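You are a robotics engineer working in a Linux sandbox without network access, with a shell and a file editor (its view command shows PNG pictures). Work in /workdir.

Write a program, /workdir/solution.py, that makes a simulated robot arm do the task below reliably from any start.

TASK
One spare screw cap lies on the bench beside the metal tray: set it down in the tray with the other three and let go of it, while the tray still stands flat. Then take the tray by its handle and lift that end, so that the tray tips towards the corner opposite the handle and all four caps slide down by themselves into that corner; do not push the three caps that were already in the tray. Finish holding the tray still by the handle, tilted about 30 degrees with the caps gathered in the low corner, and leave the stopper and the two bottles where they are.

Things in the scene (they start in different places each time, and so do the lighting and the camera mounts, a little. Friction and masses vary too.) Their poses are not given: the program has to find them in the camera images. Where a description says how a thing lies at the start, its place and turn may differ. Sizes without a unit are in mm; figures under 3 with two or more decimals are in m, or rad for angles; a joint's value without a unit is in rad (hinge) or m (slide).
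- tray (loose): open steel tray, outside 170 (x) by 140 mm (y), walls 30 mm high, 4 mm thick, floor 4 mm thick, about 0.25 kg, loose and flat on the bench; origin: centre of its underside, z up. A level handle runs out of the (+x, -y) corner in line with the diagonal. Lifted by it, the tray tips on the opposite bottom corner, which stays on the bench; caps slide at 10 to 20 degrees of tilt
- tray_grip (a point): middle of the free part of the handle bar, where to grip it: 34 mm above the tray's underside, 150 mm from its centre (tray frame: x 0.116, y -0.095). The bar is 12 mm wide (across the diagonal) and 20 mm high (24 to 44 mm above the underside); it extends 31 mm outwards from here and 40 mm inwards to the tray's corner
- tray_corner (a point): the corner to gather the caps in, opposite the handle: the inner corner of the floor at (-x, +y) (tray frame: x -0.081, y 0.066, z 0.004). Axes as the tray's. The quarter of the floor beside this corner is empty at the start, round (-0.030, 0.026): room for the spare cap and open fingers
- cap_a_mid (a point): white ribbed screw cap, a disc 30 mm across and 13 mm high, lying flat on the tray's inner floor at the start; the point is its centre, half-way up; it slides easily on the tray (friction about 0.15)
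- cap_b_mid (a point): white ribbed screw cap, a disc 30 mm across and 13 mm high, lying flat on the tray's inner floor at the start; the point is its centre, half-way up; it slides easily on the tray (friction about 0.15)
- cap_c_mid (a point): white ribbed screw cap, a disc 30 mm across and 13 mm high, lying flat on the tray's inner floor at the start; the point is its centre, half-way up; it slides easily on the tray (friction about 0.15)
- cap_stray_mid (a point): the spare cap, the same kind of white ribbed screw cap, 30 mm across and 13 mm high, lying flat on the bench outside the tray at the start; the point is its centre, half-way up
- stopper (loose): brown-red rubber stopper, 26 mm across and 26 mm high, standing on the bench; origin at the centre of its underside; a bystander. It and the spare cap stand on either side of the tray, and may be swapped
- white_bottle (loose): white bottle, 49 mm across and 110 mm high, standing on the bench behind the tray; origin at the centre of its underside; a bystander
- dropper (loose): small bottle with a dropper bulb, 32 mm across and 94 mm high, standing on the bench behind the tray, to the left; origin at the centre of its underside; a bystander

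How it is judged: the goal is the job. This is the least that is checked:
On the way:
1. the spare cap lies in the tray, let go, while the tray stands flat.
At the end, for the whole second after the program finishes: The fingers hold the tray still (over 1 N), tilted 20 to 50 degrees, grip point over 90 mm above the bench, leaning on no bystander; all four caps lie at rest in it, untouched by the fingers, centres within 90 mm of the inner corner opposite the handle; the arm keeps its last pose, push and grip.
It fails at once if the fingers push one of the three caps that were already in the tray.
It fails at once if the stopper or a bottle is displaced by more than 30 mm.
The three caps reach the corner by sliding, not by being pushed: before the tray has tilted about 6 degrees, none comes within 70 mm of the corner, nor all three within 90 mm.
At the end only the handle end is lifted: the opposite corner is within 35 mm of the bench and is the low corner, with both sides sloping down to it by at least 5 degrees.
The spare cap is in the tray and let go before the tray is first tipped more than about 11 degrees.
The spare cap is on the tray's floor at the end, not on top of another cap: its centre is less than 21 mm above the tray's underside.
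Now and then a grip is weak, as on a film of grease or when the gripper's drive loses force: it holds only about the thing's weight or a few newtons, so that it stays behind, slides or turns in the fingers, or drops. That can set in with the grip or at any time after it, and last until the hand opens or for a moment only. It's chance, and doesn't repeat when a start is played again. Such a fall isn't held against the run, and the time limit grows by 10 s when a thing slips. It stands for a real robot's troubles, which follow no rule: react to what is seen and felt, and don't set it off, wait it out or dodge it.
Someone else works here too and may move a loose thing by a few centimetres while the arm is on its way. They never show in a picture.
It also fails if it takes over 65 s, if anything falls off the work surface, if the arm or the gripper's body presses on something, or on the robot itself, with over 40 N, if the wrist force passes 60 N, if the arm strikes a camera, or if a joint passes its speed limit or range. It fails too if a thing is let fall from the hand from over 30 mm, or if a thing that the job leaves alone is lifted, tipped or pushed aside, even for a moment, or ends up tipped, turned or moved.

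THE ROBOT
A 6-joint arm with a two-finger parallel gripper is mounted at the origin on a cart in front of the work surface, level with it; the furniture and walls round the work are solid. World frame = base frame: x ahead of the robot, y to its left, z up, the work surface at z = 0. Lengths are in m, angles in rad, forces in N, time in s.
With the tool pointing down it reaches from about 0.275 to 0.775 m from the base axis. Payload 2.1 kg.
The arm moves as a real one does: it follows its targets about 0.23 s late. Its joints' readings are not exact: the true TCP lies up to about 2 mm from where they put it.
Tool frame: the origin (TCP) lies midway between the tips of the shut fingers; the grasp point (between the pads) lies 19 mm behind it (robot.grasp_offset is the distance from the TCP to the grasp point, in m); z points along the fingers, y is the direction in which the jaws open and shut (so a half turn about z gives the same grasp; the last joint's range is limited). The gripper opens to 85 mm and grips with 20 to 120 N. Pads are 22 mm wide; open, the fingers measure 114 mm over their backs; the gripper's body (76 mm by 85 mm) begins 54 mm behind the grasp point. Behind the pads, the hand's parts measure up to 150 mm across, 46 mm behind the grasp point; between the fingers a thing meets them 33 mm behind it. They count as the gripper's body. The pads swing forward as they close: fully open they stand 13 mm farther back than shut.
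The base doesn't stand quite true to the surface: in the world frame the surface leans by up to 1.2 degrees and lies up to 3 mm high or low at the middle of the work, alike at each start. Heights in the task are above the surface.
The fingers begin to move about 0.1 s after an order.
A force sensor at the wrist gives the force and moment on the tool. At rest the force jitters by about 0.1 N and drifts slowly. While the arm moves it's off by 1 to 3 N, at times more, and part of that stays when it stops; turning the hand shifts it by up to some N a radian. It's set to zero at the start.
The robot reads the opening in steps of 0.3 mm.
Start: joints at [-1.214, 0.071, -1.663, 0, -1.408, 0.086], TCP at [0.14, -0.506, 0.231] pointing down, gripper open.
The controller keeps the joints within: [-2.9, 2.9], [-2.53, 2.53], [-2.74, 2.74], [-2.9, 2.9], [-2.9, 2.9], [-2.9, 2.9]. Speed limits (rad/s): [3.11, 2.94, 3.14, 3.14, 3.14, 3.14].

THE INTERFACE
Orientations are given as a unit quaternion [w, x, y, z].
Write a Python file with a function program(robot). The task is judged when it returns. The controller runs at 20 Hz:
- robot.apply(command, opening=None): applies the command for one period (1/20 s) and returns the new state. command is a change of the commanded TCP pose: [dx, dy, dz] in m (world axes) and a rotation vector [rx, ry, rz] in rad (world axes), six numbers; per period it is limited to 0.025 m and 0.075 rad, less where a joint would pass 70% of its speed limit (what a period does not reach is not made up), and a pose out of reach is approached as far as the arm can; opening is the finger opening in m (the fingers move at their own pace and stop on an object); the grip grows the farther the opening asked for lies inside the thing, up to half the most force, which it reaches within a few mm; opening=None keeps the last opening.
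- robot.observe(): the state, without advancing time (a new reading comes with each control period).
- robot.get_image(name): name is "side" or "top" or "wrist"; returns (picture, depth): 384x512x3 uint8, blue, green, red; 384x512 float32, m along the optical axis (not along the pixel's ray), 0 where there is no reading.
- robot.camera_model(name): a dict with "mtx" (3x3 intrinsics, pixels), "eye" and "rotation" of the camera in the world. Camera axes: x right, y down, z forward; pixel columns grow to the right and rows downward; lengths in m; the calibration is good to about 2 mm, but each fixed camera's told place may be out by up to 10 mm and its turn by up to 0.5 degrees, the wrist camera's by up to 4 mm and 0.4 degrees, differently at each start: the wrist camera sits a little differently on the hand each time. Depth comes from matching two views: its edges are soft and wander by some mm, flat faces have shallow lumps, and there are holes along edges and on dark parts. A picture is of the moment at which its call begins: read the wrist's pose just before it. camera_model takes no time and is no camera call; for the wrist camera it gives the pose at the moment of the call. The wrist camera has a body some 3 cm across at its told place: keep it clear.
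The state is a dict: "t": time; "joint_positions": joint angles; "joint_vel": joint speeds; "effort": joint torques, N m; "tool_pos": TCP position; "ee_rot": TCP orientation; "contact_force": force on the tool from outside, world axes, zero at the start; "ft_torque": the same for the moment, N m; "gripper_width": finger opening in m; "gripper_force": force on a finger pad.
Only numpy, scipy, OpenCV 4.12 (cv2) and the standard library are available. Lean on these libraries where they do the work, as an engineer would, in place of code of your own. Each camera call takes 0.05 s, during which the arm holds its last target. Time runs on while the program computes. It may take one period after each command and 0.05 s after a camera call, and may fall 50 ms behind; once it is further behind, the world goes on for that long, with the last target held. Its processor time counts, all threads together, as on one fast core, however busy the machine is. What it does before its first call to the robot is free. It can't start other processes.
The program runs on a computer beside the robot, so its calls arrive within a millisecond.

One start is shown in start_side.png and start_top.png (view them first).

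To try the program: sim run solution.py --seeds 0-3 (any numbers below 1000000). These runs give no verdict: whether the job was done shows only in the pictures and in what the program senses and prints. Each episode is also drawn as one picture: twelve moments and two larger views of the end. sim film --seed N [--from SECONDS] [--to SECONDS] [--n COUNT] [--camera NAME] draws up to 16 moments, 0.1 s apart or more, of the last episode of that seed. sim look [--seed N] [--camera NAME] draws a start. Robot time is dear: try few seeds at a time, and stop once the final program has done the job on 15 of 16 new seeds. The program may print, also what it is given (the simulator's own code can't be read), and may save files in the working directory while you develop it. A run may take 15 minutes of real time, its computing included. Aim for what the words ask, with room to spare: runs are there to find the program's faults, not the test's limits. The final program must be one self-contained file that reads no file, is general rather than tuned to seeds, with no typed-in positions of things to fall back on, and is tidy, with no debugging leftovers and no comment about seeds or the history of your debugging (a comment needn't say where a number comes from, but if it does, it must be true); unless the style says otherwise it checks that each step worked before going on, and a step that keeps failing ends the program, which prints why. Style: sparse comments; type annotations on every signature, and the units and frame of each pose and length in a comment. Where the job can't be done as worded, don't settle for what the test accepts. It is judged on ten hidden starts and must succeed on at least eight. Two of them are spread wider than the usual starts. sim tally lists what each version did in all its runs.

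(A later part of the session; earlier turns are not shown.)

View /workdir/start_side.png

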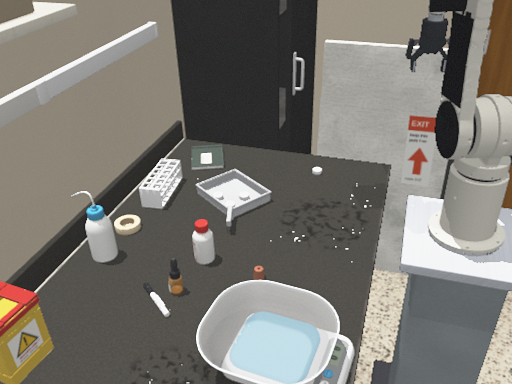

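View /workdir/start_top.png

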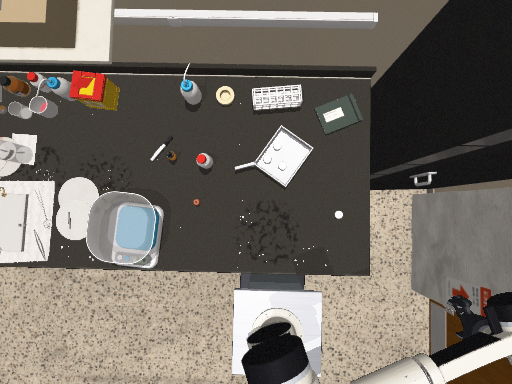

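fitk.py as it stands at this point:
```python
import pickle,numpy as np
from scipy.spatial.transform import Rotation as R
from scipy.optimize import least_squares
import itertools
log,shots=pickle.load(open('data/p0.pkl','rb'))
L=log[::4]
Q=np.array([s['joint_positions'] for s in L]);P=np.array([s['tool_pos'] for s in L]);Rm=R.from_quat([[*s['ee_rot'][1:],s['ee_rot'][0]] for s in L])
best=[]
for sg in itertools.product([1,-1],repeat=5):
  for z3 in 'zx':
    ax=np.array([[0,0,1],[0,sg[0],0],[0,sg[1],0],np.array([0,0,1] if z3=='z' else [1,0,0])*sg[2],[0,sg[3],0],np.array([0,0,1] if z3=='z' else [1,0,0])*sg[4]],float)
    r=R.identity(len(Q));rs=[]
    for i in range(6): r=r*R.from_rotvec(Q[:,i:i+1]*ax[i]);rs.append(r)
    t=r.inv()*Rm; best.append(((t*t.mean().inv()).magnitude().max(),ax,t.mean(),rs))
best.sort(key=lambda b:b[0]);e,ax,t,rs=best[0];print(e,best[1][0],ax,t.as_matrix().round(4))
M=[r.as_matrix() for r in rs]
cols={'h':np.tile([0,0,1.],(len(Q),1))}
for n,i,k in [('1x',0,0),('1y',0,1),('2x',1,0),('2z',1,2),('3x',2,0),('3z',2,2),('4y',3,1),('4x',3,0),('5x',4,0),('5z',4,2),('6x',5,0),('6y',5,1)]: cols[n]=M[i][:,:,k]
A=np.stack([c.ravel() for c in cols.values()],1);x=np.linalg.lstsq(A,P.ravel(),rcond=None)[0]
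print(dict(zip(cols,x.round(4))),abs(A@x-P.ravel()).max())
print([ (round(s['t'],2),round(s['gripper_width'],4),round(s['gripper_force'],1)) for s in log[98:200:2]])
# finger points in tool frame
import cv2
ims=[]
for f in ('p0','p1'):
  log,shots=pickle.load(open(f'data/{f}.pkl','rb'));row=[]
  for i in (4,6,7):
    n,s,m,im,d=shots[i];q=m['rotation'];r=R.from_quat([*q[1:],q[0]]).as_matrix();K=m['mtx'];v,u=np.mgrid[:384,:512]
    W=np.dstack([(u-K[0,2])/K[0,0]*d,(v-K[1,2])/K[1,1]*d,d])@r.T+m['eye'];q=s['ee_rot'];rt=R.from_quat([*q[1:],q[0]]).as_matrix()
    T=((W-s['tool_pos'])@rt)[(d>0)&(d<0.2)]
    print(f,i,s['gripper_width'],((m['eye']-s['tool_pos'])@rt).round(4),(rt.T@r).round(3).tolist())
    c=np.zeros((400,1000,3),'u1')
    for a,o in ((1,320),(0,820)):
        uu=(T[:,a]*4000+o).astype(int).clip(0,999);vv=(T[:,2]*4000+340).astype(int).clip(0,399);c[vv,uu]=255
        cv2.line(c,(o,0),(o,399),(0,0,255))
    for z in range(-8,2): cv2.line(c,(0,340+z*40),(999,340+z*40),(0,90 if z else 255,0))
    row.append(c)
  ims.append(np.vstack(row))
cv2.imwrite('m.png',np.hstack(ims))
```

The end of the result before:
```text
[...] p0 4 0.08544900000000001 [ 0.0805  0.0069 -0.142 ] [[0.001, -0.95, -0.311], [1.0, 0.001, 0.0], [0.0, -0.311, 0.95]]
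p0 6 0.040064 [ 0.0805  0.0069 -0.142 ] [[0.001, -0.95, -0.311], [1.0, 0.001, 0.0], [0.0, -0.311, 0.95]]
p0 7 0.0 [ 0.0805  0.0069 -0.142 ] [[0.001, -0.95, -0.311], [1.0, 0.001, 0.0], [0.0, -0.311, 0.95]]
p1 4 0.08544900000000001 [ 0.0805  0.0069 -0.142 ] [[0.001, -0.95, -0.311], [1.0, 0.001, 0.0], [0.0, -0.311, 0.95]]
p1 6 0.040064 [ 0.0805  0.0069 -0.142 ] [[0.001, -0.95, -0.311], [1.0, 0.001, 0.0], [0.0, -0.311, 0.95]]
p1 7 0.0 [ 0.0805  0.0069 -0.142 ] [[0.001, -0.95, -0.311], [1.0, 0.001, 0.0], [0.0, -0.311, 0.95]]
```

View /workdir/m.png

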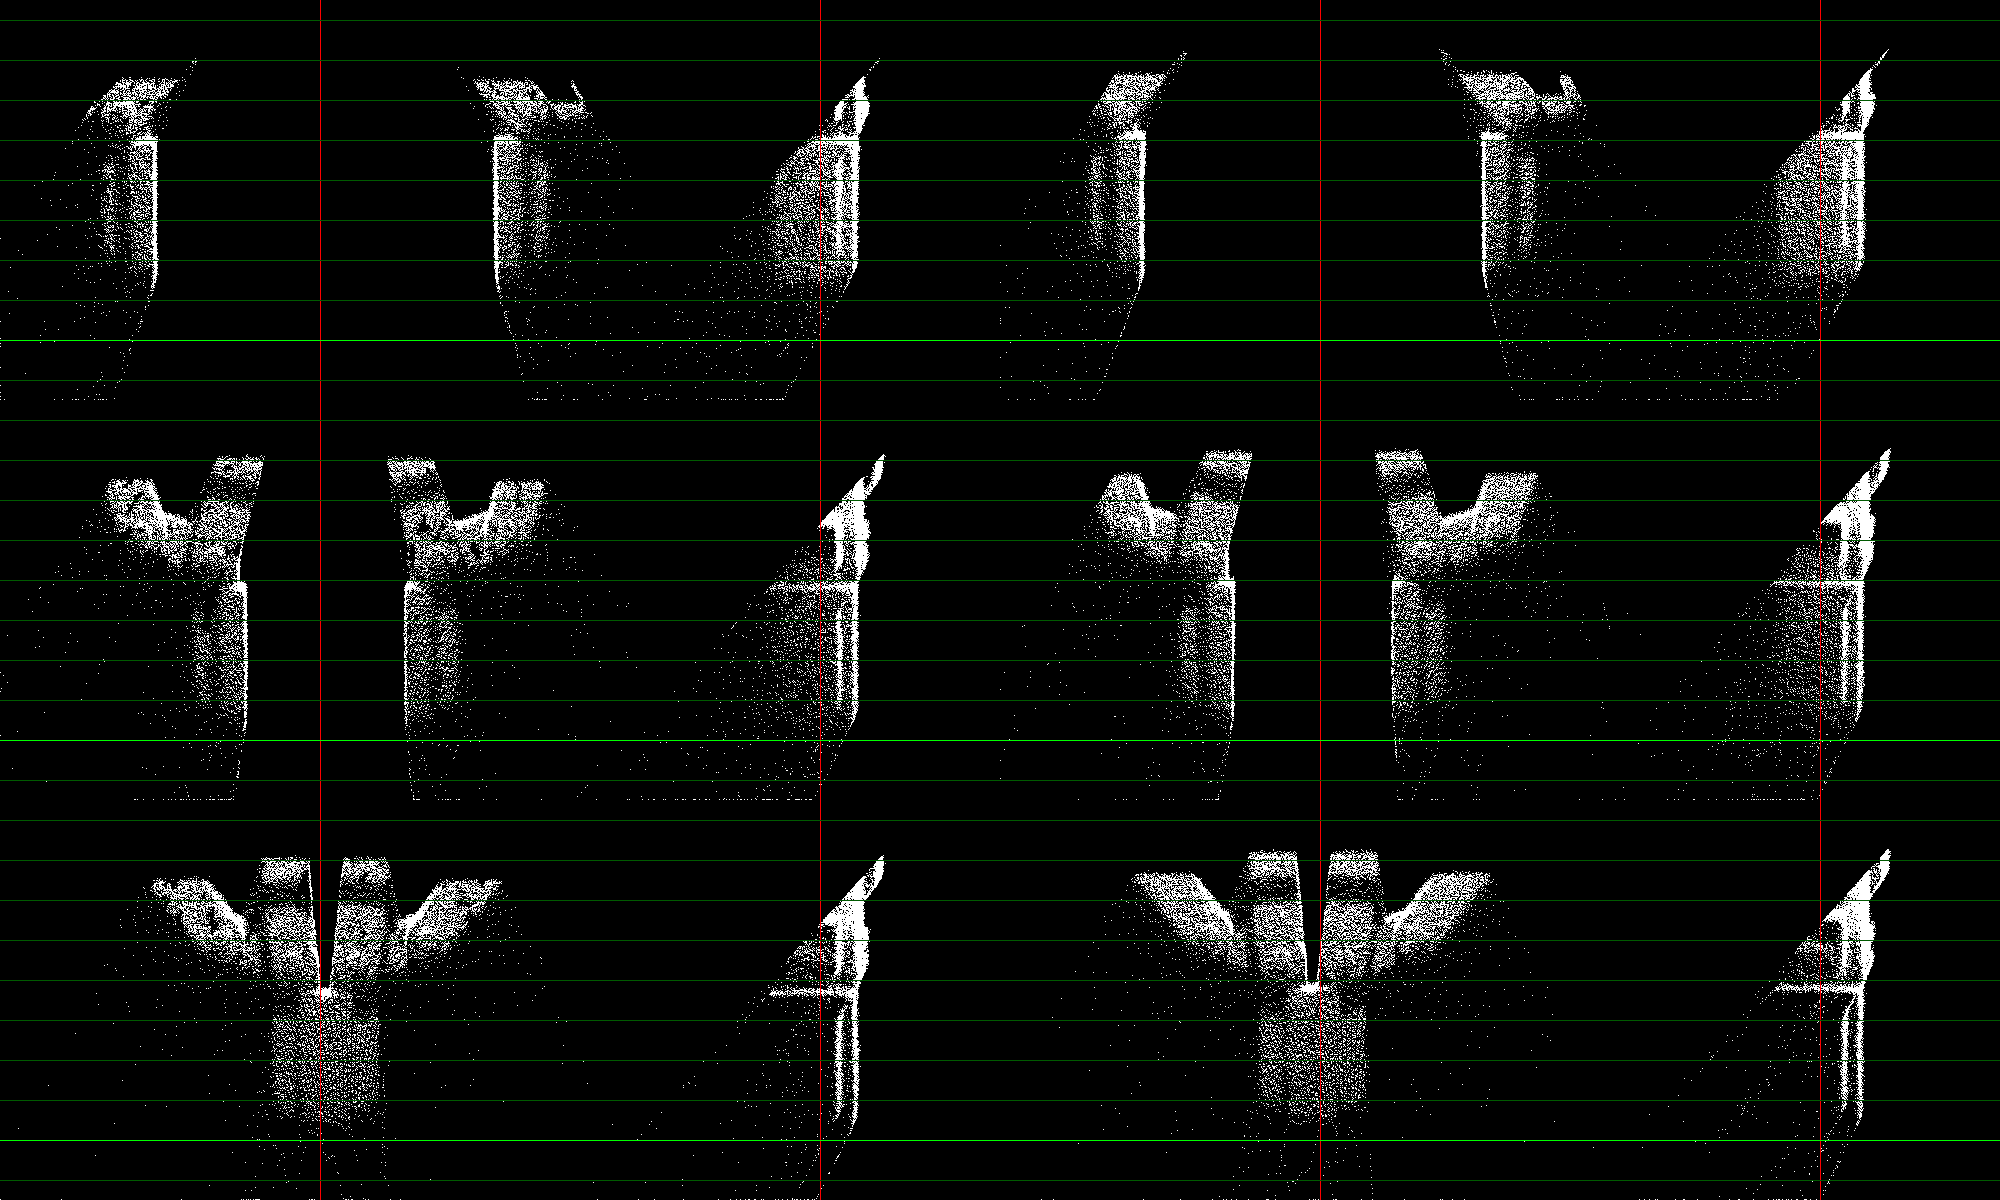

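```bash
cd /workdir; cat > solution.py <<'E'
"""Put the spare cap in the tray, then tip the tray by its handle so the caps gather.

Units are m, rad, N and s throughout. Frames:
  world  the robot's base frame
  bench  the world frame, leaned and raised so that the measured bench top is z = 0
  tray   origin at the centre of the underside, z up, handle at (+x, -y)
  tool   origin at the TCP, z along the fingers, y along the jaws' travel
A hand pose is [x, y, z, heading, pitch] in the bench frame: the TCP's place, the direction
of tool x (the camera's side) and a turn about the jaw axis, positive when the top of the
hand leans towards tool x. A tray pose is [x, y, yaw] in the bench frame. A "frame" is a
4x4 rigid transform.
"""
from dataclasses import dataclass
from typing import Any, Callable, Optional

import cv2
import numpy as np
from scipy.optimize import least_squares
from scipy.spatial.transform import Rotation

Array = np.ndarray

# Tray and caps: m, tray frame.
TRAY_HALF = np.array([0.085, 0.070])
WALL, FLOOR, RIM = 0.004, 0.004, 0.030
GRIP = np.array([0.116, -0.095, 0.034])
OUTWARD = GRIP[:2] / np.linalg.norm(GRIP[:2])
ACROSS = np.array([-OUTWARD[1], OUTWARD[0]])
BAR_SPAN = (-0.040, 0.031)  # along OUTWARD, from GRIP
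BAR_WIDTH, BAR_HEIGHT = 0.012, 0.020
PIVOT = np.array([-0.085, 0.070, 0.0])
LOW_CORNER = np.array([-0.081, 0.066])
FREE_SPOT = np.array([-0.030, 0.026])
CAP_RADIUS, CAP_HEIGHT = 0.015, 0.013

# Robot: m and rad.
SHOULDER = np.array([0.0, 0.0, 0.291])  # world frame
WRIST_TO_TCP = 0.323
WRIST_REACH = (0.27, 0.825)  # from the shoulder
WRIST_TURN = 2.3  # largest heading used, from the arm's own direction
PAD_HALF_WIDTH, PAD_SWING = 0.011, 0.013
PERIOD = 0.05  # s

# Openings, and TCP heights in the bench frame: m.
WIDE, CAP_OPENING, RELEASE_OPENING, BAR_OPENING = 0.085, 0.056, 0.040, 0.046
OVERVIEW_Z, HOVER_Z, CARRY_Z = 0.19, 0.075, 0.085
CAP_BITE = 0.010  # how far the fingertips reach below a cap's top

TILT = np.radians(30.0)
FIRM_GRIP = 15.0  # N on a pad
BUMP = 9.0  # N at the wrist
ATTEMPTS = 4


class Failure(Exception):
    """A step that cannot be completed."""


# ---------------------------------------------------------------- geometry

def frame(rotation: Rotation, origin: Array) -> Array:
    result = np.eye(4)
    result[:3, :3], result[:3, 3] = rotation.as_matrix(), origin
    return result


def told_frame(quaternion: Array, origin: Array) -> Array:
    return frame(Rotation.from_quat(np.roll(quaternion, -1)), origin)


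def transform(by: Array, points: Array) -> Array:
    return points @ by[:3, :3].T + by[:3, 3]


def hand_frame(pose: Array) -> Array:
    """Tool-to-bench frame of a hand pose."""
    return frame(Rotation.from_euler("ZYX", [pose[3], pose[4], np.pi]), pose[:3])


def tray_frame(pose: Array) -> Array:
    """Tray-to-bench frame of a tray standing flat."""
    return frame(Rotation.from_euler("z", pose[2]), np.array([pose[0], pose[1], 0.0]))


def to_tray(pose: Array, points: Array) -> Array:
    """Bench-frame points (m) in the frame of a tray standing flat."""
    return transform(np.linalg.inv(tray_frame(pose)), points)


def box_distance(offset: Array, half: Array) -> Array:
    """Signed distance (m) of offsets from a box's centre to its surface."""
    excess = np.abs(offset) - half
    return np.linalg.norm(np.maximum(excess, 0.0), axis=-1) + np.minimum(excess.max(-1), 0.0)


def bar_offsets(points: Array) -> Array:
    """Tray-frame points as [along, across] (m) from the middle of the bar."""
    return (points[..., :2] - GRIP[:2]) @ np.array([OUTWARD, ACROSS]).T - [np.mean(BAR_SPAN), 0.0]


def bar_distance(points: Array) -> Array:
    """Signed distance (m) in plan from tray-frame points to the bar."""
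    return box_distance(bar_offsets(points), np.array([np.ptp(BAR_SPAN), BAR_WIDTH]) / 2)


def outline_distance(points: Array) -> Array:
    """Signed distance (m) in plan from tray-frame points to the tray with its bar."""
    return np.minimum(box_distance(points[..., :2], TRAY_HALF), bar_distance(points))


def surface_distance(points: Array) -> Array:
    """Signed distance (m) from tray-frame points to the tray's solid."""
    z = points[..., 2]
    plan = box_distance(points[..., :2], TRAY_HALF)
    floor = np.maximum(plan, np.abs(z - FLOOR / 2) - FLOOR / 2)
    walls = np.maximum(np.abs(plan + WALL / 2) - WALL / 2, np.abs(z - RIM / 2) - RIM / 2)
    bar = np.maximum(bar_distance(points), np.abs(z - GRIP[2]) - BAR_HEIGHT / 2)
    return np.minimum(np.minimum(floor, walls), bar)


def thinned(points: Array, count: int) -> Array:
    return points[::max(1, len(points) // count)]


def columns(points: Array, cell: float) -> Array:
    """The highest of the bench-frame points in each square of side cell (m)."""
    points = points[np.argsort(-points[:, 2])]
    index = np.floor(points[:, :2] / cell).astype(int)
    return points[np.unique(index[:, 0] * 100000 + index[:, 1], return_index=True)[1]]


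def clearance(pose: Array, opening: float, obstacles: Array) -> float:
    """Gap (m) between the hand and obstacles, given as bench-frame tops of upright columns."""
    pad = opening / 2 + 0.007
    side = [[x, pad, z, 0.008] for x in (-0.005, 0.005) for z in (-0.007, -0.020, -0.033)]
    side += [[0, 0.030 + 0.35 * opening, -0.060, 0.018], [0, 0.035 + 0.25 * opening, -0.090, 0.020]]
    middle = [[0, 0, z, 0.045] for z in (-0.11, -0.16, -0.21)] + [[0.08, 0.007, -0.142, 0.028]]
    balls = np.vstack([side, np.array(side) * [1, -1, 1, 1], middle])  # tool x, y, z and radius
    offset = transform(hand_frame(pose), balls[:, :3])[:, None] - obstacles
    offset[..., 2] = np.maximum(offset[..., 2], 0.0)
    return float(np.min(np.linalg.norm(offset, axis=2) - balls[:, 3:], initial=1.0))


def reachable(pose: Array) -> bool:
    wrist = transform(hand_frame(pose), np.array([0.0, 0.0, -WRIST_TO_TCP]))
    return bool(WRIST_REACH[0] < np.linalg.norm(wrist - SHOULDER) < WRIST_REACH[1]
                and abs(pose[3] - np.arctan2(wrist[1], wrist[0])) < WRIST_TURN)


def between(start: Array, end: Array, share: float) -> Array:
    """Hand pose part of the way from start to end, swinging round the base."""
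    pose = start + share * (end - start)
    radius = np.interp(share, [0, 1], [np.hypot(p[0], p[1]) for p in (start, end)])
    bearing = np.interp(share, [0, 1], [np.arctan2(p[1], p[0]) for p in (start, end)])
    pose[:2] = radius * np.cos(bearing), radius * np.sin(bearing)
    return pose


def at_height(pose: Array, z: float) -> Array:
    """The hand pose with its TCP z (m) above the bench."""
    return np.r_[pose[:2], z, pose[3:]]


def tipped(tray: Array, grip: Array, angle: float) -> Array:
    """Hand pose that tips the tray by angle (rad) on its far corner, from the hand pose grip."""
    flat = tray_frame(tray)
    pivot, axis = transform(flat, PIVOT), -flat[:3, :2] @ ACROSS
    sense = np.sign(axis[:2] @ [-np.sin(grip[3]), np.cos(grip[3])])
    place = pivot + Rotation.from_rotvec(angle * axis).apply(grip[:3] - pivot)
    return np.r_[place, grip[3], grip[4] + sense * angle]


# ---------------------------------------------------------------- vision

@dataclass
class View:
    points: Array  # per pixel, m, bench frame
    valid: Array  # pixels with a depth that are not of the hand
    pale: Array  # pixels that are bright and nearly colourless
    pixel: float  # m of bench per pixel

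    def tops(self, lowest: float, cell: float) -> Array:
        """Column tops (bench frame) over lowest (m), one per square of side cell (m)."""
        points = self.points[self.valid & (self.points[..., 2] > lowest)]
        return columns(thinned(points, 20000), cell)


def back_project(depth: Array, matrix: Array) -> Array:
    """Camera-frame points (m) of a depth picture."""
    rows, cols = np.indices(depth.shape, dtype=np.float32)
    return np.dstack([(cols - matrix[0, 2]) / matrix[0, 0] * depth,
                      (rows - matrix[1, 2]) / matrix[1, 1] * depth, depth])


def fit_bench(points: Array, bands: tuple[float, ...]) -> Array:
    """Frame of the plane near z = 0 in the points' frame, trimmed to ever narrower bands (m)."""
    design = np.c_[points[:, :2], np.ones(len(points))]
    plane = np.zeros(3)
    for band in bands:
        near = np.abs(points[:, 2] - design @ plane) < band
        if near.sum() < 100:
            raise Failure("the bench top is not in view")
        plane = np.linalg.lstsq(design[near], points[near, 2], rcond=None)[0]
    return frame(Rotation.from_rotvec([plane[1], -plane[0], 0.0]), np.array([0.0, 0.0, plane[2]]))


def pad_offset(points: Array, opening: float, pad_length: float) -> Array:
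    """Correction (m, tool frame) that puts the wrist camera's points of the open pads right."""
    x, y, z = points.T
    pad_top = -pad_length - PAD_SWING
    flank = (z > pad_top + 0.008) & (z < pad_top + 0.028)
    faces = [y[flank & (np.abs(x) < 0.005) & (np.abs(y - s * opening / 2) < 0.006)] for s in (-1, 1)]
    if min(map(len, faces)) < 20:
        return np.zeros(3)
    middle = np.mean([np.median(face) for face in faces])
    on_pad = np.abs(np.abs(y - middle) - opening / 2 - 0.0035) < 0.0015
    edge = np.median(x[flank & on_pad])
    top = np.median(z[on_pad & (np.abs(z - pad_top) < 0.007) & (np.abs(x - edge + 0.006) < 0.003)])
    return np.clip(np.nan_to_num([PAD_HALF_WIDTH - edge, -middle, pad_top - top]), -0.005, 0.005)


def search_tray(tops: Array, centre: Array, span: float, yaws: Array) -> Array:
    """Tray pose within span (m) of centre (bench xy) whose rim and bar best match the tops."""
    cell, radius = 0.004, 48  # m, cells
    half = round(span / cell) + radius
    index = np.round((tops[:, :2] - centre) / cell).astype(int) + half
    index = index[(tops[:, 2] < 0.055) & np.all((index >= 0) & (index <= 2 * half), axis=1)]
    raised = np.zeros((2 * half + 1,) * 2, np.float32)
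    raised[index[:, 1], index[:, 0]] = 1.0
    grid = np.dstack(np.meshgrid(*[np.arange(-radius, radius + 1) * cell] * 2))
    gap = np.minimum(np.abs(box_distance(grid, TRAY_HALF - WALL / 2)), bar_distance(grid) + 0.002)
    template = np.interp(gap, [0.003, 0.010, 0.020, 0.025], [1.0, -0.4, -0.4, 0.0]).astype(np.float32)
    best, pose = -np.inf, np.zeros(3)
    for yaw in yaws:
        turn = cv2.getRotationMatrix2D((radius, radius), -np.degrees(yaw), 1.0)
        turned = cv2.warpAffine(template, turn, template.shape)
        _, score, _, place = cv2.minMaxLoc(cv2.matchTemplate(raised, turned, cv2.TM_CCORR))
        if score > best:
            best, pose = score, np.r_[centre + (np.array(place) + radius - half) * cell, yaw]
    return pose


def find_tray(view: View, centre: Array, span: float, yaws: Array) -> Optional[Array]:
    """Pose of the flat tray within span (m) of centre (bench xy), near one of the yaws (rad)."""
    pose = search_tray(view.tops(0.019, 0.003), centre, span, yaws)
    height = view.points[..., 2]
    points = thinned(view.points[view.valid & (height > 0.023) & (height < 0.052)], 4000)
    for band in (0.012, 0.007):
        local = to_tray(pose, points)
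        on_bar = bar_distance(local) < band
        rim = points[~on_bar & (np.abs(box_distance(local[:, :2], TRAY_HALF - WALL / 2)) < band)]
        bar = points[on_bar & (points[:, 2] > 0.039)]
        if len(columns(rim, 0.01)) < 10:
            return None

        def misfit(guess: Array) -> Array:
            return np.r_[box_distance(to_tray(guess, rim)[:, :2], TRAY_HALF - WALL / 2),
                         0.5 * bar_offsets(to_tray(guess, bar))[:, 1]]

        fit = least_squares(misfit, pose, loss="soft_l1", f_scale=0.003, max_nfev=8)
        pose = fit.x
    return pose if np.median(np.abs(fit.fun)) < 0.003 else None


def find_discs(view: View, mask: Array) -> Array:
    """Bench-frame centres (m) of the cap-sized round patches of a pixel mask."""
    room = cv2.distanceTransform(mask.astype(np.uint8), cv2.DIST_L2, 5) * view.pixel
    points, found = view.points[mask], []
    for _ in range(12):
        _, radius, _, (col, row) = cv2.minMaxLoc(room)
        if radius < 0.6 * CAP_RADIUS:
            break
        cv2.circle(room, (col, row), round(1.4 * max(radius, CAP_RADIUS) / view.pixel), 0.0, -1)
        centre = view.points[row, col]
        for _ in range(3):
            distance = np.linalg.norm(points[:, :2] - centre[:2], axis=1)
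            disc = points[distance < 1.15 * CAP_RADIUS]
            centre = np.r_[disc[:, :2].mean(0), np.median(disc[:, 2])]
        spill = np.sum((distance > 1.4 * CAP_RADIUS) & (distance < 1.75 * CAP_RADIUS))
        repeat = any(np.linalg.norm(centre - other) < 1.4 * CAP_RADIUS for other in found)
        if radius < 1.5 * CAP_RADIUS and spill < 0.6 * len(disc) and not repeat:
            found.append(centre)
    return np.reshape(found, (-1, 3))


def caps_on_bench(view: View, tray: Array) -> Array:
    """Bench-frame centres (m) of the tops of caps outside the tray."""
    height = view.points[..., 2]
    mask = view.valid & view.pale & (height > 0.006) & (height < 0.020)
    mask[mask] = outline_distance(to_tray(tray, view.points[mask])) > 0.002
    return find_discs(view, mask)


def caps_in_tray(view: View, tray: Array, layer: int = 1) -> Array:
    """Bench-frame centres (m) of the tops of caps on the tray's floor, or (layer 2) on a cap."""
    mask = view.valid & (np.abs(view.points[..., 2] - FLOOR - layer * CAP_HEIGHT) < 0.0055)
    mask[mask] = box_distance(to_tray(tray, view.points[mask])[:, :2], TRAY_HALF) < -WALL - 0.001
    return find_discs(view, mask)


def fit_held_tray(points: Array, guess: Array) -> tuple[Array, int]:
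    """Tray-to-tool frame near guess for tool-frame points (m), and how many lie on the tray."""
    points = points[np.abs(surface_distance(transform(np.linalg.inv(guess), points))) < 0.008]
    if len(points) < 30:
        return guess, 0

    def slid(slip: Array) -> Array:
        return frame(Rotation.from_euler("y", slip[2]), np.array([slip[0], 0.0, slip[1]])) @ guess

    def misfit(slip: Array) -> Array:
        return surface_distance(transform(np.linalg.inv(slid(slip)), points))

    fit = least_squares(misfit, np.zeros(3), loss="cauchy", f_scale=0.0015, max_nfev=8,
                        x_scale=[1.0, 1.0, 10.0])
    return slid(fit.x), int(np.sum(np.abs(fit.fun) < 0.002))


# ---------------------------------------------------------------- robot

class Arm:
    """Motion and cameras, in the bench frame."""

    def __init__(self, robot: Any) -> None:
        self.robot = robot
        self.state = robot.observe()
        self.bench = np.eye(4)  # bench-to-world
        self.target = self.tool()  # commanded tool-to-world
        self.pose = self.measured_pose()  # commanded hand pose
        self.camera_shift = np.zeros(3)  # m, tool frame
        points = self.capture("wrist")[1]
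        near = np.linalg.norm(points, axis=2) < 0.09
        self.camera_shift = pad_offset(points[near], self.width, 2 * robot.grasp_offset)

    @property
    def width(self) -> float:
        return self.state["gripper_width"]

    @property
    def force(self) -> Array:
        return np.asarray(self.state["contact_force"])

    def tool(self) -> Array:
        """Measured tool-to-world frame."""
        return told_frame(self.state["ee_rot"], self.state["tool_pos"])

    def measured_pose(self) -> Array:
        tool = np.linalg.inv(self.bench) @ self.tool()
        return np.r_[tool[:3, 3], Rotation.from_matrix(tool[:3, :3]).as_euler("ZYX")[:2]]

    def step(self, pose: Array, opening: Optional[float] = None) -> None:
        goal = self.bench @ hand_frame(pose)
        shift = goal[:3, 3] - self.target[:3, 3]
        turn = Rotation.from_matrix(goal[:3, :3] @ self.target[:3, :3].T).as_rotvec()
        self.state = self.robot.apply(np.r_[shift, turn], opening)
        self.target, self.pose = goal, pose

    def wait(self, seconds: float, opening: Optional[float] = None) -> None:
        for _ in range(round(seconds / PERIOD)):
            self.step(self.pose, opening)

    def settle(self) -> None:
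        """Wait for the arm to stop, then make up any command that the controller cut short."""
        for _ in range(2):
            for count in range(20):
                self.step(self.pose)
                if count >= 3 and np.abs(self.state["joint_vel"]).max() < 0.015:
                    break
            error = np.linalg.inv(self.target) @ self.tool()
            if np.linalg.norm(error[:3, 3]) < 0.003 and np.trace(error[:3, :3]) > 1 + 2 * np.cos(0.02):
                return
            goal, self.target, self.pose = self.pose, self.tool(), self.measured_pose()
            self.move(goal, 0.1)

    def follow(self, path: Callable[[float], Array], seconds: float,
               opening: Optional[float] = None, stop: Optional[Callable[[], bool]] = None) -> bool:
        """Run through the hand poses path(0..1); False if stop() ended the motion early."""
        count = max(3, int(np.ceil(seconds / PERIOD)))
        for share in np.arange(1, count + 1) / count:
            self.step(path(share * share * (3 - 2 * share)), opening)
            if stop is not None and stop():
                return False
        return True

    def move(self, goal: Array, speed: float = 0.28, opening: Optional[float] = None,
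             stop: Optional[Callable[[], bool]] = None) -> bool:
        """Go to a hand pose at a mean speed (m/s), within the joints' speed limits."""
        start = self.pose
        change = goal - start
        swing = np.arctan2(goal[1], goal[0]) - np.arctan2(start[1], start[0])
        length = np.linalg.norm(change[:3])
        seconds = max(length / speed, 1.6 * np.sqrt(length), np.linalg.norm(change[3:]) / 0.9,
                      abs(change[3] - swing) / 1.2)
        return self.follow(lambda share: between(start, goal, share), seconds, opening, stop)

    def descend(self, goal: Array, speed: float, limit: float = BUMP) -> bool:
        """Go down to a hand pose (m/s); False, and back off, if the force changes by limit (N)."""
        rest = self.force

        def bumped() -> bool:
            return bool(np.linalg.norm(self.force - rest) > limit)

        if self.move(goal, speed, stop=bumped) and self.follow(lambda _: goal, 0.35, stop=bumped):
            return True
        self.step(at_height(self.pose, min(self.measured_pose()[2] + 0.001, self.pose[2] + 0.024)))
        return False

    def holds(self, width: float) -> bool:
        """Whether the fingers are stopped by a thing of about this width (m)."""
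        return abs(self.width - width) < 0.005

    def close_on(self, width: float) -> bool:
        """Shut the fingers; True if they firmly hold a thing of this width (m)."""
        firm = 0
        for _ in range(18):
            self.step(self.pose, 0.0)
            firm = firm + 1 if self.state["gripper_force"] > FIRM_GRIP else 0
            if firm == 4:
                return self.holds(width)
        return False

    def open_to(self, opening: float) -> None:
        """Open the fingers to a width (m) and wait for them."""
        for _ in range(20):
            self.step(self.pose, opening)
            if abs(self.width - opening) < 0.002:
                return

    def capture(self, name: str) -> tuple[Array, Array, Array, float]:
        """Picture, points (m; tool frame for the wrist, else world), depth (m), focal length (px)."""
        self.state = self.robot.observe()
        model = self.robot.camera_model(name)
        picture, depth = self.robot.get_image(name)
        camera = told_frame(model["rotation"], model["eye"])
        if name == "wrist":
            camera = np.linalg.inv(self.tool()) @ camera
            camera[:3, 3] += self.camera_shift
        depth = np.where(depth > 0, depth, cv2.medianBlur(depth, 5))
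        return picture, transform(camera, back_project(depth, model["mtx"])), depth, model["mtx"][0, 0]

    def look(self, name: str, tray: Optional[Array] = None) -> View:
        """A view levelled on the bench top in it; a wrist view also renews the bench frame."""
        picture, points, depth, focal = self.capture(name)
        valid = depth > 0
        if name == "wrist":
            hand = (valid & (points[..., 2] < 0.004) & (np.abs(points[..., 0]) < 0.03)).astype(np.uint8)
            valid &= cv2.dilate(hand, np.ones((11, 11), np.uint8)) == 0
            points = transform(self.tool(), points)
        sample = points[::5, ::5][valid[::5, ::5]]
        sample = sample[np.hypot(sample[:, 0], sample[:, 1]) < WRIST_REACH[1]]
        if tray is not None:
            sample[box_distance(to_tray(tray, sample)[:, :2], TRAY_HALF) < 0, 2] -= FLOOR
        bench = fit_bench(sample, (0.03, 0.015, 0.008, 0.004) + (0.002,) * 2 * (name == "wrist"))
        points = transform(np.linalg.inv(bench), points)
        if name == "wrist":
            self.bench = bench
        level = valid & (np.abs(points[..., 2]) < 0.003)
        hsv = cv2.cvtColor(picture, cv2.COLOR_BGR2HSV)
        pale = (hsv[..., 1] < 80) & (hsv[..., 2] > min(1.3 * np.percentile(hsv[level, 2], 30), 150))
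        return View(points, valid, pale, float(np.median(depth[level])) / focal)


# ---------------------------------------------------------------- the job

class Job:
    def __init__(self, robot: Any) -> None:
        self.arm = Arm(robot)
        self.home = self.arm.pose  # hand pose clear of the top camera's view
        self.tray = np.zeros(3)  # tray pose
        self.tray_caps = np.empty((0, 3))  # tops of the caps in the tray: m, tray frame
        self.scene = np.empty((0, 3))  # column tops from the top camera: m, bench frame
        self.nearby = np.empty((0, 3))  # the same from the last wrist view

    def report(self, text: str) -> None:
        print(f"{self.arm.state['t']:5.1f} s: {text}")

    def survey(self) -> Array:
        """Find everything from the top camera; returns the tops of spare caps (m, bench frame)."""
        view = self.arm.look("top")
        radius = np.hypot(view.points[..., 0], view.points[..., 1])
        view.valid &= (view.points[..., 0] > 0.2) & (radius < 1.0) & (view.points[..., 2] < 0.3)
        view.valid &= np.linalg.norm(view.points[..., :2] - self.home[:2], axis=2) > 0.18
        middle = np.array([np.mean(WRIST_REACH), 0.0])
        tray = find_tray(view, middle, 0.45, np.radians(np.arange(0, 360, 6)))
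        if tray is None:
            raise Failure("the tray is not in the top camera's view")
        self.tray, self.scene = tray, view.tops(0.018, 0.008)
        self.tray_caps = to_tray(tray, caps_in_tray(view, tray))
        caps = caps_on_bench(view, tray)
        caps = caps[np.hypot(caps[:, 0], caps[:, 1]) < WRIST_REACH[1]]
        return caps[np.argsort(np.linalg.norm(caps[:, :2] - tray[:2], axis=1))]

    def look(self) -> View:
        self.arm.settle()
        view = self.arm.look("wrist", self.tray)
        self.nearby = view.tops(0.018, 0.005)
        return view

    def look_at_tray(self) -> View:
        """Renew the tray's pose from the wrist camera, backing away if too little of it shows."""
        for _ in range(2):
            view = self.look()
            tray = find_tray(view, self.tray[:2], 0.07, self.tray[2] + np.radians(np.arange(-30, 31, 5)))
            if tray is not None:
                self.tray = tray
                return view
            self.travel(np.r_[self.tray[:2], OVERVIEW_Z, self.arm.pose[3], 0.0])
        raise Failure("the tray is not lying flat where it was last seen")

    def obstacles(self, place: Array, reach: float = 0.2) -> Array:
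        """Column tops (bench frame) within reach (m) of a place (bench xy)."""
        tops = np.vstack([self.scene, self.nearby])
        return tops[np.linalg.norm(tops[:, :2] - place[:2], axis=1) < reach]

    def tall_obstacles(self, place: Array) -> Array:
        """Those obstacles near a place (bench xy) that stand higher than the tray's handle."""
        tops = self.obstacles(place, 0.25)
        return tops[tops[:, 2] > 0.055]

    def travel(self, goal: Array, opening: Optional[float] = None,
               stop: Optional[Callable[[], bool]] = None) -> bool:
        """Go to a hand pose, rising over whatever stands in the way."""
        start = self.arm.pose
        width = max(self.arm.width, opening or 0.0)
        for level in np.arange(HOVER_Z, 0.26, 0.03):
            ends = [at_height(pose, max(pose[2], level)) for pose in (start, goal)]
            route = [between(*ends, share) for share in np.linspace(0, 1, 12)]
            gaps = [clearance(pose, width, self.tall_obstacles(pose)) for pose in route]
            if min(gaps) >= min(0.03, gaps[0] - 0.003, gaps[-1] - 0.003):
                break
        for pose, fingers in ((ends[0], None), (ends[1], opening), (goal, opening)):
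            if not np.allclose(pose, self.arm.pose) and not self.arm.move(pose, opening=fingers, stop=stop):
                return False
        return True

    def best_pose(self, poses: list[Array], scores: list[float]) -> Array:
        """The reachable hand pose with the best score (m), less a little for turning the hand."""
        costs = [0.002 * abs(pose[3] - self.arm.pose[3]) - score if reachable(pose) else np.inf
                 for pose, score in zip(poses, scores)]
        if min(costs) == np.inf:
            raise Failure("the place is out of the arm's reach")
        return poses[int(np.argmin(costs))]

    def headings(self, place: Array) -> Array:
        """Headings (rad) worth trying at a place (bench xy), the present one among them."""
        headings = self.arm.pose[3] + np.radians(np.arange(-180, 181, 15))
        return headings[np.abs(headings - np.arctan2(place[1], place[0])) < 1.9]

    def cap_grip(self, cap: Array) -> Array:
        """Hand pose that grips the cap whose top is at cap (m, bench frame)."""
        tops = self.obstacles(cap, 0.14)
        tops = tops[np.linalg.norm(tops[:, :2] - cap[:2], axis=1) > CAP_RADIUS + 0.005]
        poses = [np.r_[cap[:2], max(cap[2], CAP_HEIGHT) - CAP_BITE, h, 0.0] for h in self.headings(cap)]
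        return self.best_pose(poses, [min(clearance(p, CAP_OPENING, tops), 0.03) for p in poses])

    def cap_release(self) -> Array:
        """Hand pose that rests the held cap on the free quarter, farthest from walls and caps."""
        flat = tray_frame(self.tray)
        spot = transform(flat, np.r_[FREE_SPOT, FLOOR + CAP_HEIGHT - CAP_BITE])
        tops = self.tall_obstacles(spot)
        shifts = 0.008 * np.array([[0, 0], [-1, 0], [1, 0], [0, 1], [0, -1], [-1, 1], [-1, -1]])
        pad = RELEASE_OPENING / 2 + 0.007
        balls = np.array([[x, y, 0.0] for x in (-0.005, 0.005) for y in (-pad, pad)])  # tool frame
        poses, scores = [], []
        for heading in self.headings(spot):
            pose = np.r_[spot, heading, 0.0]
            outside = clearance(pose, RELEASE_OPENING, tops) - 0.015
            tips = to_tray(self.tray, transform(hand_frame(pose), balls))[:, :2]
            for shift in shifts:
                parts = np.vstack([tips, FREE_SPOT]) + shift
                radii = np.array([0.009] * 4 + [CAP_RADIUS])
                walls = -box_distance(parts, TRAY_HALF - WALL) - radii
                caps = np.linalg.norm(parts - self.tray_caps[:, None, :2], axis=2) - radii - CAP_RADIUS
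                poses.append(pose + np.r_[flat[:2, :2] @ shift, 0.0, 0.0, 0.0])
                scores.append(min(outside, walls.min() + 0.004, np.min(caps, initial=0.02)))
        return self.best_pose(poses, scores)

    def bar_grip(self) -> Array:
        """Hand pose on the bar that is clear and in reach, with the tray flat and tipped."""
        flat = tray_frame(self.tray)
        point, outward = transform(flat, GRIP), flat[:2, :2] @ OUTWARD
        tops = self.tall_obstacles(point)
        poses, scores = [], []
        for half_turns in range(-2, 3):
            heading = np.arctan2(outward[1], outward[0]) + half_turns * np.pi
            for lean in np.radians([15.0, 0.0, -15.0]):  # of the hand's top, away from the tray
                pose = np.r_[point, heading, lean * (-1) ** half_turns]
                pose[:3] += self.arm.robot.grasp_offset * hand_frame(pose)[:3, 2]
                stages = [tipped(self.tray, pose, angle) for angle in (0.0, TILT / 2, TILT)]
                if all(map(reachable, stages)):
                    gap = min(clearance(stage, BAR_OPENING, tops) for stage in stages)
                    poses.append(pose)
                    scores.append(min(gap, 0.035) + 0.03 * lean)
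        if not poses:
            raise Failure("the handle is out of the arm's reach")
        return self.best_pose(poses, scores)

    def hover(self, aim: Callable[[], Optional[Array]], z: float) -> Optional[Array]:
        """Stay z (m) above the bench until the hand pose that aim() sees is right below."""
        for _ in range(ATTEMPTS):
            goal = aim()
            if goal is None:
                return None
            above = at_height(goal, z)
            error = above - self.arm.pose
            self.travel(above)
            if np.linalg.norm(error[:3]) < 0.012 and np.linalg.norm(error[3:]) < 0.1:
                self.arm.wait(0.2)
                return goal
        return None

    def loose_caps(self, view: View, near: Array) -> Array:
        """Tops (m, bench frame) of caps on the bench or on another cap, closest to near first."""
        caps = np.vstack([caps_on_bench(view, self.tray), caps_in_tray(view, self.tray, 2)])
        return caps[np.argsort(np.linalg.norm(caps[:, :2] - near[:2], axis=1))]

    def pick_cap(self, cap: Array) -> bool:
        """Grip and raise the cap last seen at cap (m, bench frame)."""
        def aim() -> Optional[Array]:
            caps = self.loose_caps(self.look(), cap)
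            return self.cap_grip(caps[0]) if len(caps) else None

        self.travel(at_height(self.cap_grip(cap), 0.13), CAP_OPENING)
        grip = self.hover(aim, HOVER_Z)
        if grip is None:
            self.report("the spare cap is not where it was seen")
            return False
        gripped = self.arm.descend(grip, 0.07) and self.arm.close_on(2 * CAP_RADIUS)
        if not gripped:
            self.report("no firm grip on the spare cap")
            self.arm.open_to(CAP_OPENING)
        self.arm.move(at_height(grip, CARRY_Z))
        return gripped

    def place_cap(self) -> bool:
        """Set the held cap on the tray's floor and let go; False if it was lost on the way."""
        def lost() -> bool:
            return self.arm.width < CAP_HEIGHT - 0.003

        def aim() -> Optional[Array]:
            view = self.look_at_tray()
            seen = to_tray(self.tray, caps_in_tray(view, self.tray))
            gaps = np.linalg.norm(self.tray_caps[:, None] - seen, axis=2)
            unseen = np.min(gaps, axis=1, initial=1.0) > CAP_RADIUS
            self.tray_caps = np.vstack([seen, self.tray_caps[unseen]])
            return None if lost() else self.cap_release()

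        carried = not lost() and self.travel(at_height(self.cap_release(), CARRY_Z), stop=lost)
        release = self.hover(aim, CARRY_Z) if carried else None
        if lost():
            self.report("the spare cap slipped out")
            return False
        if release is None:
            raise Failure("the tray does not stay in one place")
        if self.arm.descend(at_height(release, release[2] + 0.005), 0.08) and not lost():
            self.arm.descend(at_height(release, release[2] - 0.002), 0.012, 2.5)
        if not lost():
            self.arm.open_to(RELEASE_OPENING)
        self.arm.move(at_height(release, HOVER_Z))
        return True

    def stow_cap(self) -> None:
        caps = self.survey()
        for _ in range(ATTEMPTS + 1):
            if not len(caps):
                raise Failure("no spare cap is to be seen")
            if not (self.pick_cap(caps[0]) and self.place_cap()):
                last = self.arm.measured_pose()
                self.travel(at_height(last, OVERVIEW_Z), WIDE)
                caps = self.loose_caps(self.look(), last)
                if len(caps):
                    continue
            self.travel(np.r_[self.tray[:2], OVERVIEW_Z, self.bar_grip()[3], 0.0], WIDE)
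            view = self.look_at_tray()
            caps = self.loose_caps(view, self.tray)
            if len(caps_in_tray(view, self.tray)) >= 4:
                self.report("four caps lie on the tray's floor")
                return
            if not len(caps):
                self.travel(self.home)
                self.arm.settle()
                caps = self.survey()
        raise Failure("the spare cap could not be set down in the tray")

    def held_points(self) -> Array:
        """Wrist camera points (m, tool frame) without the fingers."""
        _, points, depth, _ = self.arm.capture("wrist")
        points = points[::6, ::6][depth[::6, ::6] > 0]
        return points[np.abs(points[:, 0]) > 0.018]

    def tip_tray(self) -> bool:
        """Grip the bar and tip the tray; if the grip fails, leave it flat and return False."""
        def aim() -> Array:
            self.look_at_tray()
            return self.bar_grip()

        arm = self.arm
        self.travel(at_height(self.bar_grip(), HOVER_Z), BAR_OPENING)
        grip = self.hover(aim, HOVER_Z)
        if grip is None:
            return False
        if arm.descend(grip, 0.06) and arm.close_on(BAR_WIDTH):
            hold = Hold(self, grip)
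            if hold.tip(TILT, 3.0) and hold.tip(TILT, 1.5):
                self.report(hold.describe())
                return True
            self.report(hold.trouble)
            hold.set_down()
        else:
            self.report("no firm grip on the handle")
        arm.open_to(BAR_OPENING)
        arm.move(at_height(arm.pose, max(arm.pose[2], HOVER_Z)))
        return False

    def run(self) -> None:
        self.stow_cap()
        if not any(self.tip_tray() for _ in range(ATTEMPTS)):
            raise Failure("the tray could not be held tipped")


class Hold:
    """The tray in the fingers, watched for slipping while it is tipped."""

    def __init__(self, job: Job, grip: Array) -> None:
        self.job, self.arm, self.grip = job, job.arm, grip
        expected = np.linalg.inv(hand_frame(grip)) @ tray_frame(job.tray)
        self.held, self.support = fit_held_tray(job.held_points(), expected)  # tray-to-tool
        self.bar = transform(self.held, GRIP)  # m, tool frame
        self.rest = self.arm.force
        self.angle = 0.0  # commanded tilt, rad
        self.ticks = self.weak_ticks = 0
        self.trouble = ""

    def tray(self) -> Array:
        """Tray-to-bench frame, from the last sight of the tray in the hand."""
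        return np.linalg.inv(self.arm.bench) @ self.arm.tool() @ self.held

    def describe(self) -> str:
        tray = self.tray()
        return (f"tray tipped {np.degrees(np.arccos(tray[2, 2])):.1f} degrees, grip point "
                f"{1000 * transform(tray, GRIP)[2]:.0f} mm and low corner "
                f"{1000 * transform(tray, PIVOT)[2]:.0f} mm above the bench")

    def slipping(self) -> bool:
        self.ticks += 1
        self.weak_ticks = self.weak_ticks + 1 if self.arm.state["gripper_force"] < FIRM_GRIP else 0
        if not self.arm.holds(BAR_WIDTH):
            self.trouble = "the handle slipped out"
        elif self.weak_ticks >= 3:
            self.trouble = "the grip on the handle went weak"
        elif np.linalg.norm(self.arm.force - self.rest) > 20.0:
            self.trouble = "the tray is caught on something"
        elif self.ticks % 5 == 0:
            self.held, support = fit_held_tray(self.job.held_points(), self.held)
            if support < 0.4 * self.support or np.linalg.norm(transform(self.held, GRIP) - self.bar) > 0.005:
                self.trouble = "the handle slid in the fingers"
        return bool(self.trouble)

    def pose(self, angle: float) -> Array:
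        """Hand pose for a tilt (rad), which is noted as the commanded one."""
        self.angle = angle
        return tipped(self.job.tray, self.grip, angle)

    def tip(self, angle: float, seconds: float) -> bool:
        """Go to a tilt (rad); False as soon as the grip gives trouble."""
        start = self.angle
        return self.arm.follow(lambda share: self.pose(start + share * (angle - start)), seconds,
                               stop=self.slipping)

    def set_down(self) -> None:
        """Lower the tray until it stands flat, unless it has already left the fingers."""
        sag = max(0.0, (transform(self.held, GRIP) - self.bar)[2])
        start, end = self.angle, min(self.angle, (sag + 0.002) / np.linalg.norm(GRIP - PIVOT))

        def done() -> bool:
            return not self.arm.holds(BAR_WIDTH) or self.arm.force[2] - self.rest[2] > BUMP

        if not done() and self.arm.follow(lambda share: self.pose(start + share * (end - start)),
                                          0.4 + 3.5 * start, stop=done):
            self.arm.wait(0.25)


def program(robot: Any) -> None:
    try:
        Job(robot).run()
    except Failure as failure:
        print(f"Stopped: {failure}")
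E
cat > dev.py <<'E'
import pickle, os, time, numpy as np, traceback
ns={'__name__':'sol'}
import sys,types
m=types.ModuleType('sol'); sys.modules['sol']=m
exec(compile(open('/workdir/solution.py').read(),'solution.py','exec'),m.__dict__)
class Rec:
    def __init__(s,r): s.r=r; s.log=[]; s.shots=[]; s.grasp_offset=r.grasp_offset
    def observe(s): return s.r.observe()
    def camera_model(s,n): return s.r.camera_model(n)
    def apply(s,c,o=None):
        st=s.r.apply(c,o); s.log.append(dict(st,cmd=np.array(c),op=o)); return st
    def get_image(s,n):
        st=s.r.observe(); mm=s.r.camera_model(n); im,d=s.r.get_image(n); s.shots.append((n,st,mm,im,d)); return im,d
def spy(cls,name,fmt):
    f=getattr(cls,name)
    def g(self,*a,**k):
        r=f(self,*a,**k); print('   ',name,fmt(self,r)); return r
    setattr(cls,name,g)
np.set_printoptions(precision=4,suppress=True,linewidth=200)
spy(m.Job,'survey',lambda s,r:(s.tray,r.tolist() and r,s.tray_caps.round(3).tolist(),s.arm.camera_shift))
spy(m.Job,'look_at_tray',lambda s,r:(round(s.arm.state['t'],2),s.tray,s.arm.bench[2]))
spy(m.Job,'loose_caps',lambda s,r:(round(s.arm.state['t'],2),r.round(4).tolist(),s.arm.bench[2]))
spy(m.Arm,'descend',lambda s,r:(round(s.state['t'],2),r,s.pose,s.force))
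def program(robot):
    r=Rec(robot); job=None
    try:
        job=m.Job(r); job.run()
    except Exception: traceback.print_exc(file=sys.stdout)
    r.get_image('top'); r.get_image('side')
    k=f'{abs(r.shots[1][2]["eye"][0])*1e5:.0f}'
    print('saved',k)
    pickle.dump((r.log,r.shots),open(f'/workdir/data/r{k}.pkl','wb'))
E
cat > off.py <<'E'
import pickle,numpy as np,time,solution as S
np.set_printoptions(precision=4,suppress=True,linewidth=200)
class Fake:
    grasp_offset=0.0187
    def __init__(s,shots): s.shots=shots; s.i={n:[j for j,x in enumerate(shots) if x[0]==n][0] for n in ('top','wrist','side')}; s.cur=0
    def observe(s): return s.shots[s.cur][1]
    def camera_model(s,n): return s.shots[s.i[n]][2]
    def get_image(s,n): return s.shots[s.i[n]][3:]
    def set(s,j): s.cur=j; s.i[s.shots[j][0]]=j
if __name__=='__main__':
  for f in ('p0','p1'):
    log,shots=pickle.load(open(f'data/{f}.pkl','rb'));F=Fake(shots);J=S.Job(F);t=time.process_time();c=J.survey();print(J.arm.camera_shift,J.tray,c,J.tray_caps,time.process_time()-t)
    t=time.process_time();print(J.cap_grip(c[0]),J.cap_release(),J.bar_grip(),time.process_time()-t)
    J.arm.settle=lambda:None
    for j in (4,6,7):
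        if f=='p0' and j==7: continue
        F.set(j);t=time.process_time();v=J.look_at_tray();print(J.tray,J.arm.bench[2],S.to_tray(J.tray,S.caps_in_tray(v,J.tray)).round(4).tolist(),J.loose_caps(v,J.tray),time.process_time()-t)
E
OMP_NUM_THREADS=1 python3 off.py
```

```text
[ 0.0022 -0.0013 -0.0004] [0.5725 0.098  4.6014] [[ 0.5081  0.2618  0.0114]
 [ 0.7555 -0.1663  0.0132]] [[-0.003   0.019   0.0165]] 0.10420753999999999
[ 0.5081  0.2618  0.003  -0.7774  0.    ] [ 0.6025  0.1329  0.007  -1.5628  0.    ] [ 0.4687 -0.0034  0.0159  0.7736 -0.2618] 0.010504915000000059
[0.5655 0.094  4.6058] [-0.0024  0.0131  0.9999  0.0013] [[-0.0024, 0.0229, 0.0168], [0.0516, -0.0349, 0.0168], [-0.0425, -0.0351, 0.0167]] [] 0.0622850330000001
[0.5658 0.0936 4.6062] [-0.0023  0.013   0.9999  0.001 ] [[-0.0026, 0.0227, 0.0167], [-0.0426, -0.035, 0.0167], [0.0514, -0.0349, 0.0168]] [] 0.07031092400000005
[0.0008 0.0017 0.0008] [ 0.4073  0.2231 -0.013 ] [[ 0.5052  0.3619  0.0093]
 [ 0.7428 -0.1584  0.0105]
 [ 0.7739 -0.2488  0.0129]] [[0.0226 0.0174 0.0153]] 0.10699917800000003
[ 0.5052  0.3619  0.003  -1.0392  0.    ] [ 0.3775  0.2415  0.007  -0.5156  0.    ] [ 0.5184  0.1297  0.0159 -0.6992  0.2618] 0.011083605999999913
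[ 0.4156  0.2075 -0.0053] [-0.0044  0.018   0.9998  0.0019] [[0.0457, -0.0387, 0.0166], [0.0236, 0.0187, 0.0166], [-0.036, -0.0173, 0.0167]] [] 0.05804997500000009
[ 0.4165  0.2069 -0.0086] [-0.0042  0.0179  0.9998  0.0017] [[0.0454, -0.0395, 0.0166], [-0.0355, -0.0197, 0.0166]] [] 0.061187552000000145
[ 0.4161  0.2085 -0.009 ] [-0.0011  0.0186  0.9998  0.0003] [[0.0459, -0.0403, 0.0168], [-0.0352, -0.0187, 0.0165], [0.0244, 0.019, 0.0165]] [[0.5124 0.3481 0.0123]] 0.06717124499999994
```

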